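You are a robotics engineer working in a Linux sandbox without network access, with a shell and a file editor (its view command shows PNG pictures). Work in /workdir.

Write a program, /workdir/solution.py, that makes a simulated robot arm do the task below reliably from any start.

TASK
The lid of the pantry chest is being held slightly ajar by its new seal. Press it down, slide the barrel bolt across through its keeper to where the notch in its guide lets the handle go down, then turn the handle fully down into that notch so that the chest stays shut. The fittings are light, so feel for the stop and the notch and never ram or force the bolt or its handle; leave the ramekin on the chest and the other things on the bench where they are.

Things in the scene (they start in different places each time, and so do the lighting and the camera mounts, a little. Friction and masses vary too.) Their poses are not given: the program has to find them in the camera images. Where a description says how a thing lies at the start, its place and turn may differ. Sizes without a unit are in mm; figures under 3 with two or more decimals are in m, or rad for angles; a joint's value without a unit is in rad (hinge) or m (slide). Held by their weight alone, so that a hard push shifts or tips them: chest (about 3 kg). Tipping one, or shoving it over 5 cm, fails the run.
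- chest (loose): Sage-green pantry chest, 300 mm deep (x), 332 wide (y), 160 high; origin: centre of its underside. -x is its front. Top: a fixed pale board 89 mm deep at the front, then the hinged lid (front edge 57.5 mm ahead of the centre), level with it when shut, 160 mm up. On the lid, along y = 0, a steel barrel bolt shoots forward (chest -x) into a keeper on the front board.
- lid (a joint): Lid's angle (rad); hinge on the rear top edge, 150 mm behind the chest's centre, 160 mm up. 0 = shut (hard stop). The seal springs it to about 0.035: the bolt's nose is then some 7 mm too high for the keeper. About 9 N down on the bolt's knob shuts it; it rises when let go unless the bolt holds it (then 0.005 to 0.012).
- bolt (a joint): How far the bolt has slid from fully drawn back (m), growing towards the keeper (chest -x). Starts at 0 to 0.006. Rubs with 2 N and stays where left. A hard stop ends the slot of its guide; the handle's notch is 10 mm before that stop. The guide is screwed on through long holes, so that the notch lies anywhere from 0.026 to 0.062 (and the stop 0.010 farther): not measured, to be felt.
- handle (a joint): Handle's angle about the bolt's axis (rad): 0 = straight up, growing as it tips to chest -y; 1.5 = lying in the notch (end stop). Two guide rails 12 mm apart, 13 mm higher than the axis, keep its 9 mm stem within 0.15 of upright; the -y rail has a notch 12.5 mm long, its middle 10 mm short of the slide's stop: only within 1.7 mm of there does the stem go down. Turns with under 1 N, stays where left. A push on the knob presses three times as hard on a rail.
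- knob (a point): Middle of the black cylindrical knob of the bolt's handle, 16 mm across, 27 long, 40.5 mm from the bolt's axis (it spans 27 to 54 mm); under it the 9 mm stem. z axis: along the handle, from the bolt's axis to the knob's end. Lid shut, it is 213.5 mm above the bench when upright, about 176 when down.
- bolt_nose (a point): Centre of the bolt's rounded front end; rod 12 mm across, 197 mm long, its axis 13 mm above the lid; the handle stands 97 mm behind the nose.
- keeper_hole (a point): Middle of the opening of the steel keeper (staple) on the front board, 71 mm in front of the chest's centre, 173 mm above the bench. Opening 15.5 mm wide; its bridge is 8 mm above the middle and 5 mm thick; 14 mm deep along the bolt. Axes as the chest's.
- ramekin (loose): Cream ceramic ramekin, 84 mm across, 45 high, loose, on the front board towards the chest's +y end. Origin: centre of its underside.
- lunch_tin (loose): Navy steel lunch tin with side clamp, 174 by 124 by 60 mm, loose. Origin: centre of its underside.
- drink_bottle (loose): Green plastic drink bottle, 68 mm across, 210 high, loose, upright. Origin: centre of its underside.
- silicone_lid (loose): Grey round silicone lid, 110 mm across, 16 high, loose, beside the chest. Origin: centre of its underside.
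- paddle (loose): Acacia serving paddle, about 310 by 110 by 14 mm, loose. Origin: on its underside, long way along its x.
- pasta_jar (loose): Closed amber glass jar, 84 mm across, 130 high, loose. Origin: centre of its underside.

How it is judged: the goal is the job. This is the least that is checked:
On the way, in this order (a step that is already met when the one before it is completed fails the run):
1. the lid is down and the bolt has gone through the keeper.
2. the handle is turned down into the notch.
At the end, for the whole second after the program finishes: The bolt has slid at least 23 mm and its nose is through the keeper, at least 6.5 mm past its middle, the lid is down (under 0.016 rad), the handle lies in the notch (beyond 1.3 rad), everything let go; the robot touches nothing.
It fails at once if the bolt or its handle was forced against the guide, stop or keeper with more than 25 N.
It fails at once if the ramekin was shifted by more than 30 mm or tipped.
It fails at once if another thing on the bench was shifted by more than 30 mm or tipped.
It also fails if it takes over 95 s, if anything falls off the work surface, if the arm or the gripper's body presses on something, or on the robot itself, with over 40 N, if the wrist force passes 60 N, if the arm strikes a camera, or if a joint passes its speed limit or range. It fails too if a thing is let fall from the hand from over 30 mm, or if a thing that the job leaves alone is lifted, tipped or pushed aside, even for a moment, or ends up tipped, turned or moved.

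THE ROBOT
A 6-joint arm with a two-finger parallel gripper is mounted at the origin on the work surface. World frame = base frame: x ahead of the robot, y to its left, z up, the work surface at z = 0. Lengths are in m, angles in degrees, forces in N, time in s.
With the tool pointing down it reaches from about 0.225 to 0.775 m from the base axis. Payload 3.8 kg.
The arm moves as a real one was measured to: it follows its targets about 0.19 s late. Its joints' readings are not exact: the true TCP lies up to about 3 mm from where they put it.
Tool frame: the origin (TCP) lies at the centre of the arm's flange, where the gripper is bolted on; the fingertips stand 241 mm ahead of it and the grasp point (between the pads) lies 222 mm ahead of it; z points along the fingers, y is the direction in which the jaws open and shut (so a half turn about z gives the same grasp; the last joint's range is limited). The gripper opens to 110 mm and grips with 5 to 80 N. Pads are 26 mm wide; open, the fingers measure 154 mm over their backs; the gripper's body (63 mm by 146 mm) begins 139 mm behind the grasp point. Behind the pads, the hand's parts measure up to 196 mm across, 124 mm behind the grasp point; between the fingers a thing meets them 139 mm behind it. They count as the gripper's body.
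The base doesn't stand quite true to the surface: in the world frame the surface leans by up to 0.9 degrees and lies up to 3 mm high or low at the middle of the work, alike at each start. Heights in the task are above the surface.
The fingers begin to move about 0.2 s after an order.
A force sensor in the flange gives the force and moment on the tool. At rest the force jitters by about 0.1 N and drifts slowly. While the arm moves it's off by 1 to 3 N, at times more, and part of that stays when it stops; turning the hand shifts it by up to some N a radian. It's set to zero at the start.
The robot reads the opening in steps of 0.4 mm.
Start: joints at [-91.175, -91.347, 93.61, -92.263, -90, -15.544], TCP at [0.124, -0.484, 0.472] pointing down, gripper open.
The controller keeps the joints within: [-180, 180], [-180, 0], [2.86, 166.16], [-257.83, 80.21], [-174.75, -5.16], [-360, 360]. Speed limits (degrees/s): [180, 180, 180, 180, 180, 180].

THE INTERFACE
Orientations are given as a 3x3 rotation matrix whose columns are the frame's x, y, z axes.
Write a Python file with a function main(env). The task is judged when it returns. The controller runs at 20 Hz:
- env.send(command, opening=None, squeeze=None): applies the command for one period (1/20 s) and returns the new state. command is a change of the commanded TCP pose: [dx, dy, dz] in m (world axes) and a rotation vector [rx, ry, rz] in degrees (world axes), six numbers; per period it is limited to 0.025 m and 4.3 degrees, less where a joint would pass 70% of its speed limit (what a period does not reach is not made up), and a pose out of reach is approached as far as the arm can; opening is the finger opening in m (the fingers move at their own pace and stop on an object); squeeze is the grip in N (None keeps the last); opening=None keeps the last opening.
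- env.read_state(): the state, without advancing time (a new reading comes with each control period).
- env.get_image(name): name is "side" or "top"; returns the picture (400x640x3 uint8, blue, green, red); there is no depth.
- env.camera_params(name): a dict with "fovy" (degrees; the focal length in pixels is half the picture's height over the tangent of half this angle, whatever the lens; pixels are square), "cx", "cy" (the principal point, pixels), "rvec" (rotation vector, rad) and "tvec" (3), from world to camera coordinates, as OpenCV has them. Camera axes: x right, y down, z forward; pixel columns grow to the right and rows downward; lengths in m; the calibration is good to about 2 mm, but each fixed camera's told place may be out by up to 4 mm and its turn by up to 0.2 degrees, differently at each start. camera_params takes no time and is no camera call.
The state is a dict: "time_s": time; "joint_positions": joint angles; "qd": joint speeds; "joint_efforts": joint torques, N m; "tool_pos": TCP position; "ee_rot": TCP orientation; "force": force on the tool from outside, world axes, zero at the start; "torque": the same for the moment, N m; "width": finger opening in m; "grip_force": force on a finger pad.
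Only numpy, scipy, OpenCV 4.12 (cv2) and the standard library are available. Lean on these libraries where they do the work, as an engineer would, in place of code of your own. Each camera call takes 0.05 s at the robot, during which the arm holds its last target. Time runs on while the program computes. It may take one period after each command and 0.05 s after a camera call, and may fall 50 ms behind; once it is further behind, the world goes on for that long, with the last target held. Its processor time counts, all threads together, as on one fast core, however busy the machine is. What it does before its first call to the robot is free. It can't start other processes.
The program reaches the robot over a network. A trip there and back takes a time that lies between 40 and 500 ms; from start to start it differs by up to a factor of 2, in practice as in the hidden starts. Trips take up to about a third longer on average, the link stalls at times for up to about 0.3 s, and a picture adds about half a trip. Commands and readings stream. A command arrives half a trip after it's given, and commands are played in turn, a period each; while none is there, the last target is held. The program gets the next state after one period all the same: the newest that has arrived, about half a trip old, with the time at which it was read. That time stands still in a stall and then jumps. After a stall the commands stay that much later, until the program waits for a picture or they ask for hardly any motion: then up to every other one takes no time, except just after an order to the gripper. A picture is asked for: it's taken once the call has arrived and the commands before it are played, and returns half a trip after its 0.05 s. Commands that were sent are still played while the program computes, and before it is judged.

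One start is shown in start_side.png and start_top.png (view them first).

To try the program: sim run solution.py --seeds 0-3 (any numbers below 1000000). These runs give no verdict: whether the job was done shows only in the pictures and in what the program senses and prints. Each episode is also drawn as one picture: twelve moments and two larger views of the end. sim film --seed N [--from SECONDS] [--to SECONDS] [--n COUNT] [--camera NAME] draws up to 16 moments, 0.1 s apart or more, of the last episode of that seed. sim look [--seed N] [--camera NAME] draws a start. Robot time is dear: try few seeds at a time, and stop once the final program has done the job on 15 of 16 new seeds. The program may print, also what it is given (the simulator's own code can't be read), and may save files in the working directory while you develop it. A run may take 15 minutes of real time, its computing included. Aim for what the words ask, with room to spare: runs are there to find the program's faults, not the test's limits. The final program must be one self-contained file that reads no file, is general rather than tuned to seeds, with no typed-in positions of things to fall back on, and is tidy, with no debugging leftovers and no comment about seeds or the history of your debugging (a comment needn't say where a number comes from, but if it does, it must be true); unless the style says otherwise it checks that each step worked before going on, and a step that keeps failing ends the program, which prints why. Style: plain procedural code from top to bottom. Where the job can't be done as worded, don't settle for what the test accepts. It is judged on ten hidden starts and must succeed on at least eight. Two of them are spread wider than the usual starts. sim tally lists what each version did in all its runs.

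View /workdir/start_side.png

View /workdir/start_top.png

```bash
cd /workdir; ls -la; sim --help; sim run --help; sim look --help; sim film --help; nproc
```

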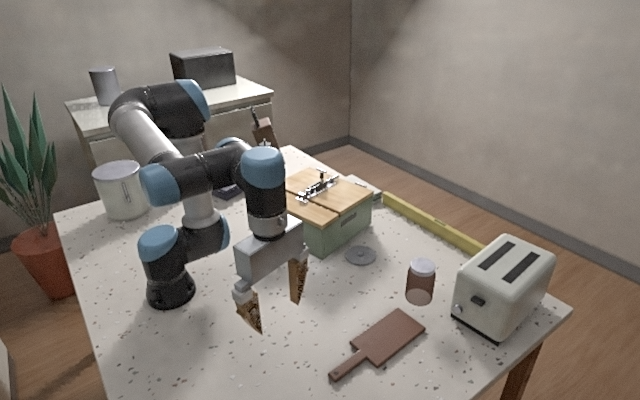

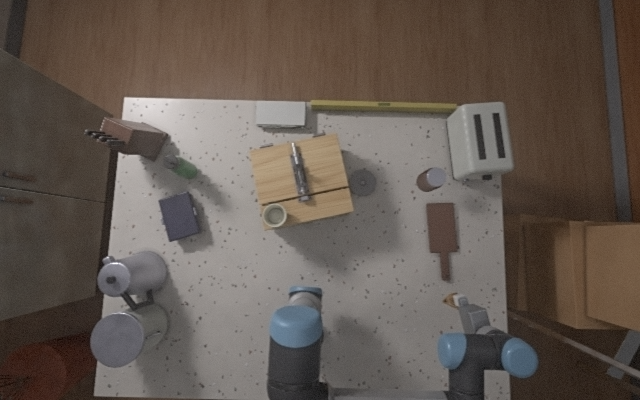

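```text
total 696
drwxr-xr-x  3 agent agent   4096 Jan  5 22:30 .
drwxr-xr-x 23 root  root    4096 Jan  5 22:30 ..
drwxr-xr-x  2 agent agent   4096 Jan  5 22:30 pics
-rw-r--r--  1 agent agent 356010 Jan  1  1970 start_side.png
-rw-r--r--  1 agent agent 343454 Jan  1  1970 start_top.png
usage: sim [-h] {run,look,film,tally} ...

positional arguments:
  {run,look,film,tally}

options:
  -h, --help            show this help message and exit
usage: sim run [-h] [--seeds SEEDS] [--film] program

positional arguments:
  program

options:
  -h, --help     show this help message and exit
  --seeds SEEDS
  --film
usage: sim look [-h] [--seed SEED] [--camera CAMERA]

options:
  -h, --help       show this help message and exit
  --seed SEED
  --camera CAMERA
usage: sim film [-h] [--seed SEED] [--from START] [--to STOP] [--n N]
                [--camera CAMERA]

options:
  -h, --help       show this help message and exit
  --seed SEED
  --from START
  --to STOP
  --n N
  --camera CAMERA
4
```

```bash
cd /workdir; mkdir -p d; cat > cap.py <<'E'
import numpy as np, cv2, pickle, time
def main(env):
    s=env.read_state()
    out={'s':s}
    for n in ('top','side'):
        out[n+'_p']=env.camera_params(n)
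        out[n]=[env.get_image(n) for _ in range(3)]
        print(out[n+'_p'], env.read_state()['time_s'])
    print(s)
    pickle.dump(out,open('d/cap_%d.pkl'%(time.time()*1000),'wb'))
E
time sim run cap.py --seeds 0-1; ls d pics; for i in 2 3 4 5 6 7 8 9 10 11 12 13; do sim look --seed $i; done; python3 -c "import cv2,scipy,matplotlib;print(1)"
```

```text
seed 0: ran (4.03 s)
  peaks (forces smoothed over 0.04 s; joint_speed as a share of its limit): {'wrist_N': 0.03, 'joint_speed': 0.0}
  printed:
    {'fovy': 61.26466459917636, 'cx': 319.86940606253717, 'cy': 193.46416406042522, 'rvec': array([ 2.14644857, -2.15709959,  0.17301894]), 'tvec': array([-0.0515351 ,  0.56195281,  1.29860769])} 1.2333
    {'fovy': 52.31103433377008, 'cx': 322.1506922248695, 'cy': 209.04319035070904, 'rvec': array([ 2.04767283, -0.61297072,  0.37377499]), 'tvec': array([-0.48789204,  0.25280755,  1.2820801 ])} 2.5917
    {'time_s': 0.0, 'joint_positions': array([-91.17523231, -91.34643209,  93.61053212, -92.26362293,
           -90.00021046, -15.54480335]), 'qd': array([ 0.03767962, -0.02183562, -0.05740767, -0.0129724 , -0.0584227 ,
           -0.0190551 ]), 'joint_efforts': array([ 5.19746505e-02, -2.40326350e+01, -2.45191868e+01, -2.78112259e+00,
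           -2.28753850e-02,  1.88673630e-03]), 'tool_pos': array([ 0.12409153, -0.48435374,  0.47239558]), 'ee_rot': array([[-2.48175452e-01,  9.68715100e-01, -3.50164790e-06],
           [ 9.68715100e-01,  2.48175452e-01,  8.40038160e-06],
           [ 9.00659955e-06, -1.30733070e-06, -1.00000000e+00]]), 'force': array([0., 0., 0.]), 'torque': array([-2.93480876e-05, -4.12936968e-04,  2.49789866e-04]), 'grip_force': 0.0, 'width': 0.1106}
seed 1: ran (3.9 s)
  peaks (forces smoothed over 0.04 s; joint_speed as a share of its limit): {'wrist_N': 0.03, 'joint_speed': 0.0}
  printed:
    {'fovy': 61.26466459917636, 'cx': 319.86940606253717, 'cy': 193.46416406042522, 'rvec': array([ 2.12492297, -2.16648332,  0.17758039]), 'tvec': array([-0.03052334,  0.56129584,  1.3187952 ])} 1.175
    {'fovy': 52.31103433377008, 'cx': 322.1506922248695, 'cy': 209.04319035070904, 'rvec': array([ 2.04347282, -0.65231949,  0.34879832]), 'tvec': array([-0.46829177,  0.27526819,  1.28251339])} 2.475
    {'time_s': 0.0, 'joint_positions': array([-91.17454476, -91.34643209,  93.60984457, -92.26362293,
           -90.00021046, -15.5441158 ]), 'qd': array([-0.01293672,  0.01384537, -0.04661208,  0.01444454,  0.08242678,
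            0.0448111 ]), 'joint_efforts': array([ 5.29713042e-02, -2.40386617e+01, -2.45169121e+01, -2.78044006e+00,
           -1.77966594e-02,  4.32826533e-03]), 'tool_pos': array([ 0.12409731, -0.48435364,  0.47240148]), 'ee_rot': array([[-2.48175452e-01,  9.68715100e-01, -3.74772755e-06],
           [ 9.68715100e-01,  2.48175452e-01, -3.59713909e-06],
           [-2.55450898e-06, -4.52320189e-06, -1.00000000e+00]]), 'force': array([0., 0., 0.]), 'torque': array([0.00478617, 0.0031906 , 0.00180348]), 'grip_force': 0.0, 'width': 0.1106}
2 run
d:
cap_1799188380783.pkl
cap_1799188380864.pkl

pics:
picture: /workdir/pics/look_1.png
picture: /workdir/pics/look_2.png
picture: /workdir/pics/look_3.png
picture: /workdir/pics/look_4.png
picture: /workdir/pics/look_5.png
picture: /workdir/pics/look_6.png
picture: /workdir/pics/look_7.png
picture: /workdir/pics/look_8.png
picture: /workdir/pics/look_9.png
picture: /workdir/pics/look_10.png
picture: /workdir/pics/look_11.png
picture: /workdir/pics/look_12.png

real	0m3.587s
user	0m0.016s
sys	0m0.008s
Traceback (most recent call last):
  File "<string>", line 1, in <module>
    import cv2,scipy,matplotlib;print(1)
    ^^^^^^^^^^^^^^^^^^^^^^^^^^^
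ModuleNotFoundError: No module named 'matplotlib'
```

```bash
cd /workdir; python3 -c "
import cv2,numpy as np
im=[cv2.imread('pics/look_%d.png'%i) for i in range(1,13)]
print(im[0].shape)
a=cv2.imread('start_top.png')[120:245,235:385];b=cv2.imread('start_side.png')[145:270,255:405]
cv2.imwrite('d/z.png',cv2.resize(np.hstack([a,b]),None,fx=6,fy=6,interpolation=cv2.INTER_CUBIC))
"
```

View /workdir/d/z.png

View /workdir/pics/look_1.png

```text
(400, 640, 3)
```

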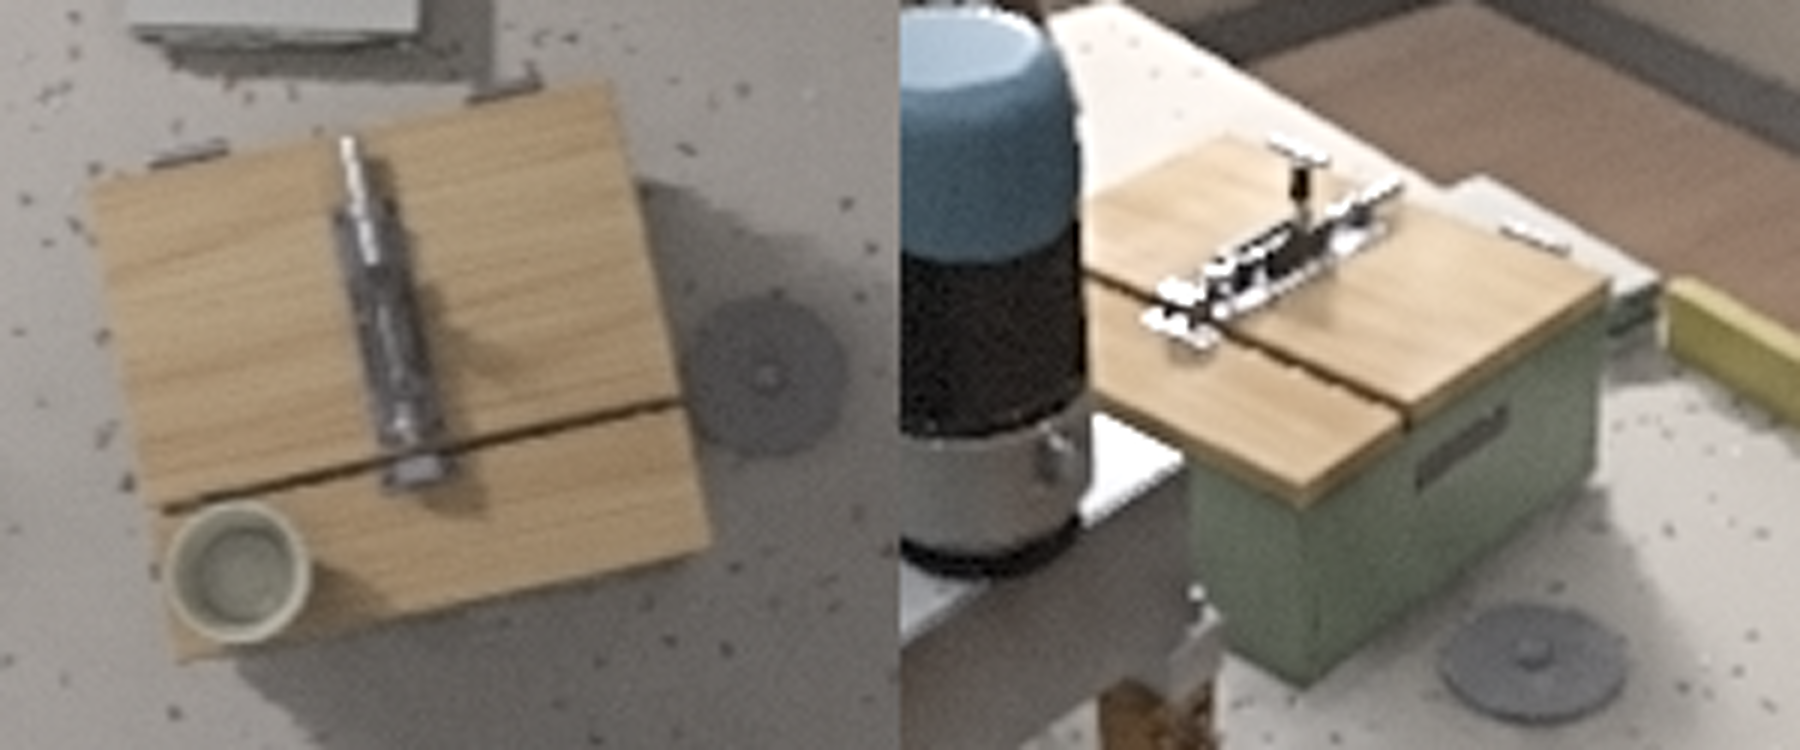

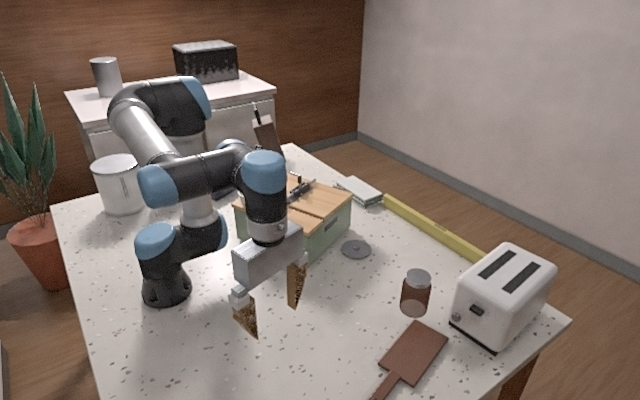

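```bash
cd /workdir; for i in $(seq 2 17); do sim look --seed $i --camera top; done | tail -1; python3 -c "
import cv2,numpy as np
im=[cv2.imread('pics/look_%d.png'%i)[50:330,90:540] for i in range(13,29)]
cv2.imwrite('d/z.png',np.vstack([np.hstack(im[i:i+4]) for i in range(0,16,4)]))
a=cv2.imread('start_side.png')[200:350,210:330]
cv2.imwrite('d/z2.png',cv2.resize(a,None,fx=6,fy=6,interpolation=cv2.INTER_CUBIC))
"
```

View /workdir/d/z.png

View /workdir/d/z2.png

```text
picture: /workdir/pics/look_28.png
```

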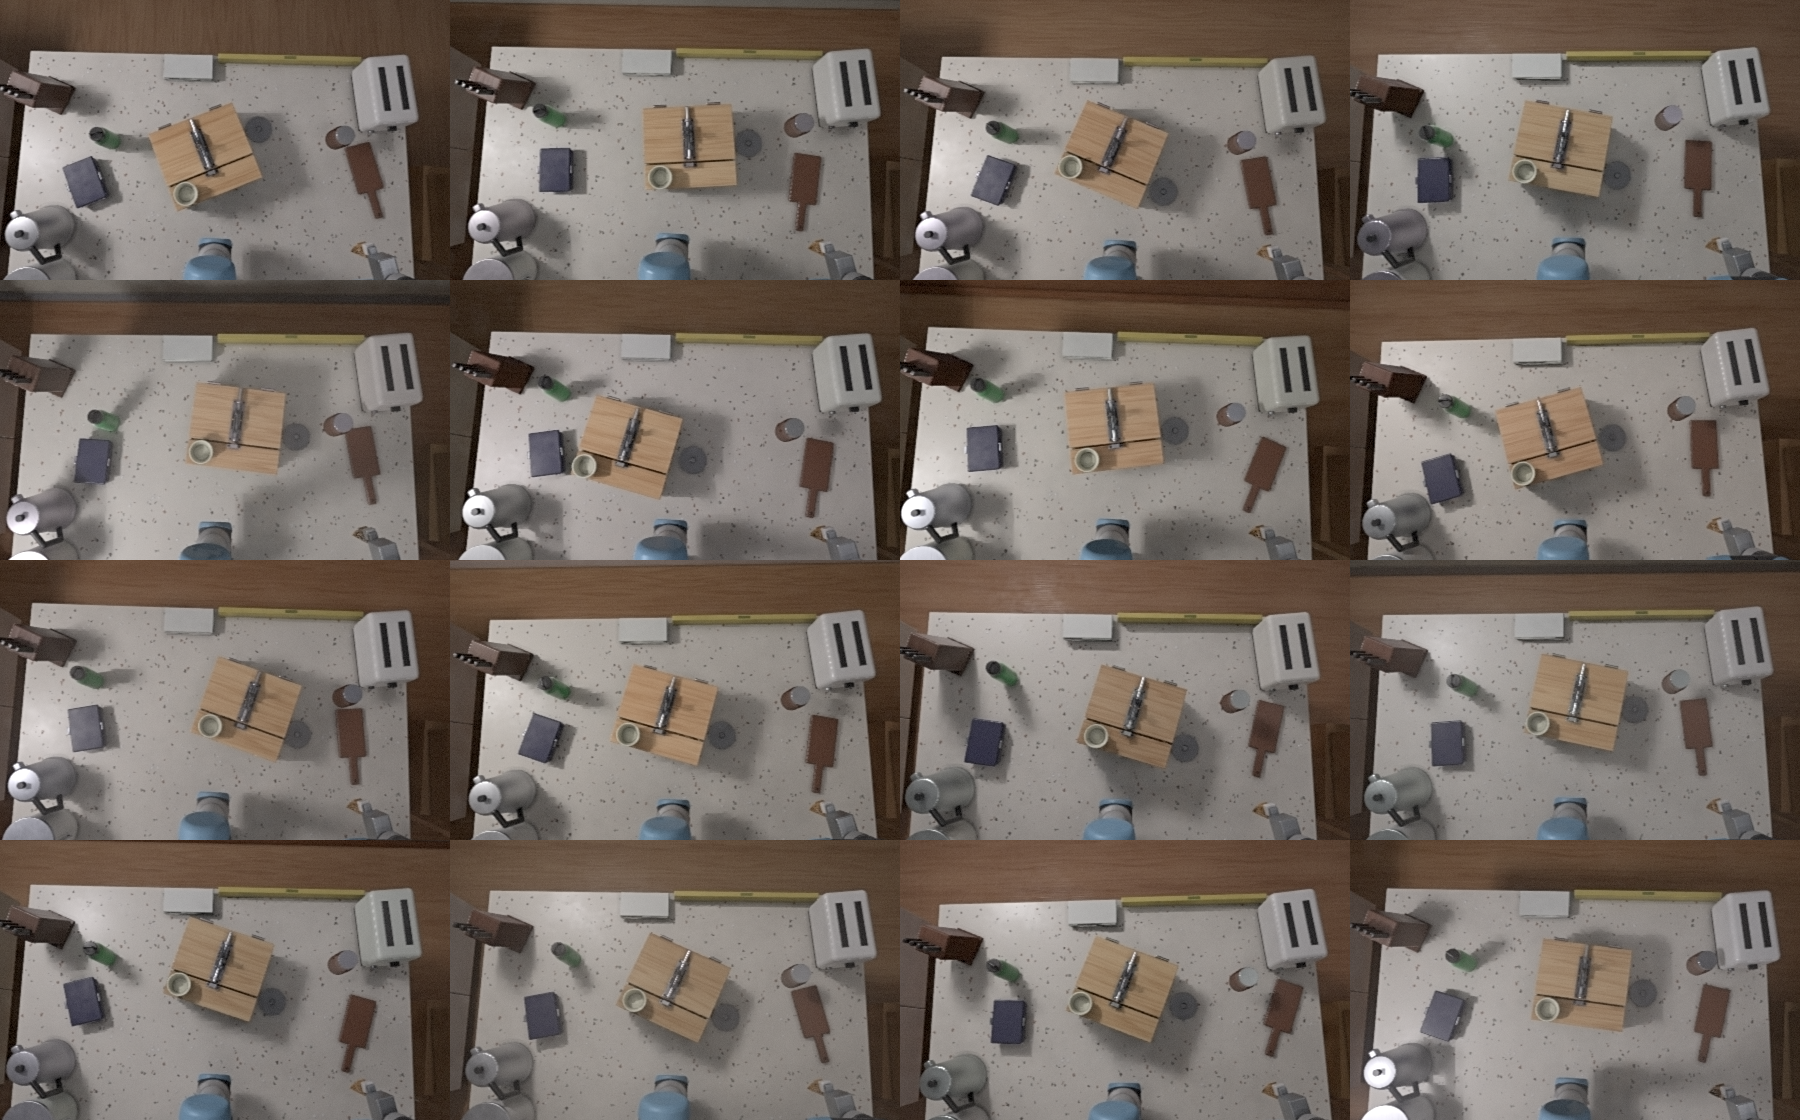

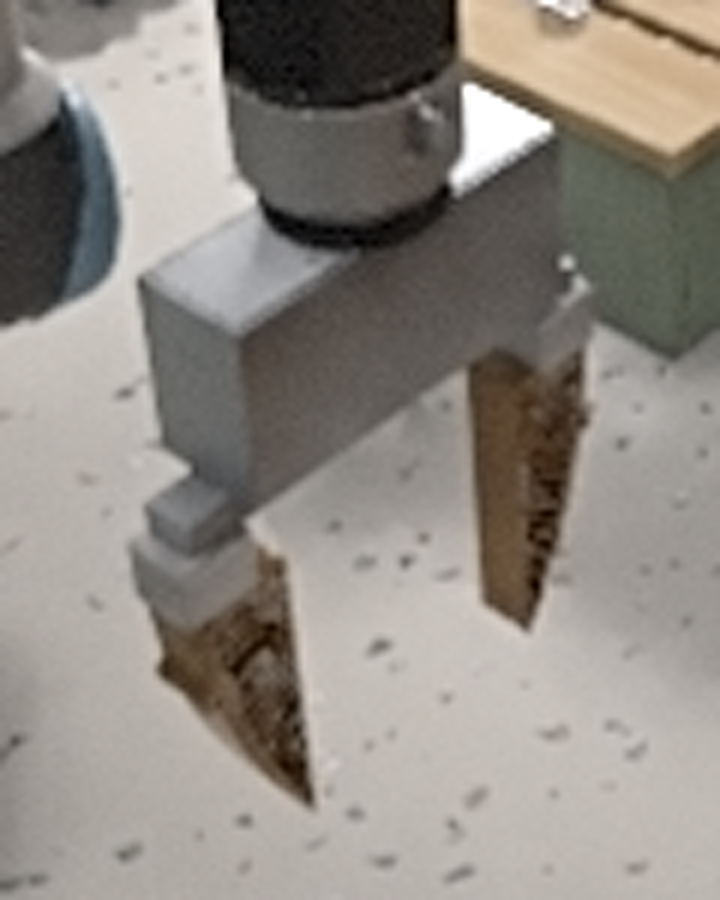

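```bash
cd /workdir; cat > vis.py <<'E'
import cv2
import numpy as np
from scipy.ndimage import gaussian_filter1d, map_coordinates
from scipy.optimize import least_squares
from scipy.spatial.transform import Rotation

HALF_DEPTH, HALF_WIDTH, TOP = 0.150, 0.166, 0.160
SEAM_X = -0.0592
LID_AJAR = 0.035

def yaw_matrix(yaw):
    return Rotation.from_euler("z", yaw).as_matrix()

def chest_to_world(pose, points):
    return np.asarray(points) @ yaw_matrix(pose[2]).T + [pose[0], pose[1], 0.0]

def sample(channel, camera, points):
    focal = channel.shape[0] / 2 / np.tan(np.radians(camera["fovy"]) / 2)
    seen = points @ Rotation.from_rotvec(camera["rvec"]).as_matrix().T + camera["tvec"]
    cols = camera["cx"] + focal * seen[..., 0] / seen[..., 2]
    rows = camera["cy"] + focal * seen[..., 1] / seen[..., 2]
    return map_coordinates(channel, [rows, cols], order=1, mode="nearest")

def find_chest(image, camera):
    image = image.astype(np.float32)
    grey = image.mean(axis=2)
    warmth = (image[..., 2] - image[..., 0]) / (image[..., 2] + image[..., 0] + 1)
    cell = 0.004
    xs, ys = np.arange(0.15, 0.95, cell), np.arange(-0.6, 0.6, cell)
    plane = np.stack(np.meshgrid(xs, ys, [TOP]), axis=-1)[:, :, 0]
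    plane_warmth, plane_grey = sample(warmth, camera, plane), sample(grey, camera, plane)
    wood = (plane_warmth > np.median(plane_warmth) + 0.09) & (plane_grey > 0.6 * np.median(plane_grey))
    wood = cv2.morphologyEx(wood.astype(np.uint8), cv2.MORPH_CLOSE, np.ones((5, 5), np.uint8))
    wood = cv2.morphologyEx(wood, cv2.MORPH_OPEN, cv2.getStructuringElement(cv2.MORPH_ELLIPSE, (11, 11)))
    candidates = []
    for contour in cv2.findContours(wood, cv2.RETR_EXTERNAL, cv2.CHAIN_APPROX_SIMPLE)[0]:
        (col, row), size, angle = cv2.minAreaRect(contour)
        if 0.27 < min(size) * cell and max(size) * cell < 0.37:
            candidates += [(xs[0] + col * cell, ys[0] + row * cell, np.radians(angle + turn)) for turn in (-180, -90, 0, 90)]
    if not candidates:
        return None
    strip = np.stack(np.meshgrid(SEAM_X + np.linspace(-0.009, 0.009, 13), np.linspace(-0.15, 0.15, 31), [TOP]), axis=-1)[:, :, 0]
    pose = min(candidates, key=lambda c: np.median(sample(grey, camera, chest_to_world(c, strip)).min(axis=1)))
    spread = np.linspace(-0.9, 0.9, 40)
    rim = np.array([(s * HALF_DEPTH, t * HALF_WIDTH, TOP) for s in (-1, 1) for t in spread]
                   + [(t * HALF_DEPTH, s * HALF_WIDTH, TOP) for s in (-1, 1) for t in spread])
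    rim[:, 2] += (rim[:, 0] > SEAM_X) * LID_AJAR * (HALF_DEPTH - rim[:, 0])
    normals = np.repeat([(-1, 0, 0), (1, 0, 0), (0, -1, 0), (0, 1, 0)], len(spread), axis=0)
    offsets = np.linspace(-0.015, 0.015, 121)
    for _ in range(2):
        lines = chest_to_world(pose, rim[:, None] + offsets[:, None] * normals[:, None])
        slope = gaussian_filter1d(sample(warmth, camera, lines), 10, axis=1, order=1)
        edges = lines[np.arange(len(rim)), slope.argmin(axis=1)]
        fit = least_squares(lambda p: (((edges - chest_to_world(p, rim)) @ yaw_matrix(p[2])) * normals).sum(axis=1) - p[3],
                            [*pose, 0.0], loss="cauchy", f_scale=0.001)
        pose = fit.x[:3]
    print('fit',fit.x.round(4),np.median(np.abs(fit.fun)).round(5))
    return pose if np.median(np.abs(fit.fun)) < 0.002 else None
E
cat > tv.py <<'E'
from vis import *
import pickle,glob,time
for f in sorted(glob.glob('d/cap*')):
    d=pickle.load(open(f,'rb'))
    for im in d['top']: t=time.time();find_chest(im,d['top_p'])
    print(time.time()-t)
    for n in ('top_p','side_p'):
        c=d[n];print(-Rotation.from_rotvec(c['rvec']).inv().apply(c['tvec']))
for i in range(13,29): find_chest(cv2.imread('pics/look_%d.png'%i),d['top_p'])
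E
python3 tv.py
```

```text
fit [0.4982 0.1676 0.0265 0.0025] 0.00075
fit [0.4983 0.1676 0.025  0.0025] 0.00071
fit [0.4983 0.1676 0.0259 0.0025] 0.00069
0.020480871200561523
[ 0.35095882 -0.02499565  1.38975128]
[-0.1518065  -1.04870312  0.9039286 ]
fit [ 0.5763  0.0477 -0.4328  0.002 ] 0.00078
fit [ 0.5762  0.0477 -0.4329  0.002 ] 0.00073
fit [ 0.5763  0.0477 -0.4317  0.0021] 0.00076
0.02122020721435547
[ 0.36612813 -0.03508204  1.36731423]
[-0.15123188 -1.06340794  0.88992818]
fit [ 5.010e-01  3.450e-02  3.696e-01 -4.000e-04] 0.00101
fit [ 0.5339 -0.088   0.0374 -0.    ] 0.00111
fit [ 5.269e-01  1.370e-02 -1.905e-01  5.000e-04] 0.00091
fit [ 0.5317 -0.0768 -0.1277  0.0007] 0.00075
fit [5.314e-01 4.300e-03 1.107e-01 4.000e-04] 0.00085
fit [ 0.4961  0.0575  0.2619 -0.0016] 0.00129
fit [ 0.528  -0.1148 -0.3447 -0.0012] 0.00094
fit [ 0.5074  0.0006 -0.2763 -0.0024] 0.00104
fit [ 0.4995 -0.0628 -0.2942 -0.0008] 0.00092
fit [ 5.511e-01 -4.200e-02 -2.206e-01  4.000e-04] 0.00157
fit [ 0.5998 -0.0152 -0.3333  0.0014] 0.00155
fit [ 0.533  -0.0312 -0.4299 -0.0014] 0.00106
fit [ 0.5284 -0.028  -0.3664 -0.0018] 0.00122
fit [ 0.5447 -0.0628 -0.1396  0.0017] 0.00093
```

```bash
cd /workdir; python3 -c "
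import cv2,numpy as np
im=[cv2.imread('pics/look_%d.png'%i)[110:290,200:425].astype(float) for i in range(13,29)]
im=[np.clip((a[...,2]-a[...,0])/(a[...,2]+a[...,0]+1)*600+30,0,255).astype(np.uint8) for a in im]
print([((np.median(a)-30)/600).round(2) for a in im],[((np.percentile(a,90)-30)/600).round(2) for a in im])
cv2.imwrite('d/z.png',cv2.resize(np.vstack([np.hstack(im[i:i+4]) for i in range(0,16,4)]),None,fx=2,fy=2))
"
```

View /workdir/d/z.png

```text
[np.float64(0.03), np.float64(0.03), np.float64(0.04), np.float64(0.03), np.float64(0.03), np.float64(0.03), np.float64(0.04), np.float64(0.04), np.float64(0.04), np.float64(0.04), np.float64(0.03), np.float64(0.03), np.float64(0.03), np.float64(0.04), np.float64(0.03), np.float64(0.03)] [np.float64(0.21), np.float64(0.19), np.float64(0.21), np.float64(0.17), np.float64(0.18), np.float64(0.2), np.float64(0.19), np.float64(0.2), np.float64(0.2), np.float64(0.22), np.float64(0.19), np.float64(0.18), np.float64(0.18), np.float64(0.17), np.float64(0.2), np.float64(0.17)]
```

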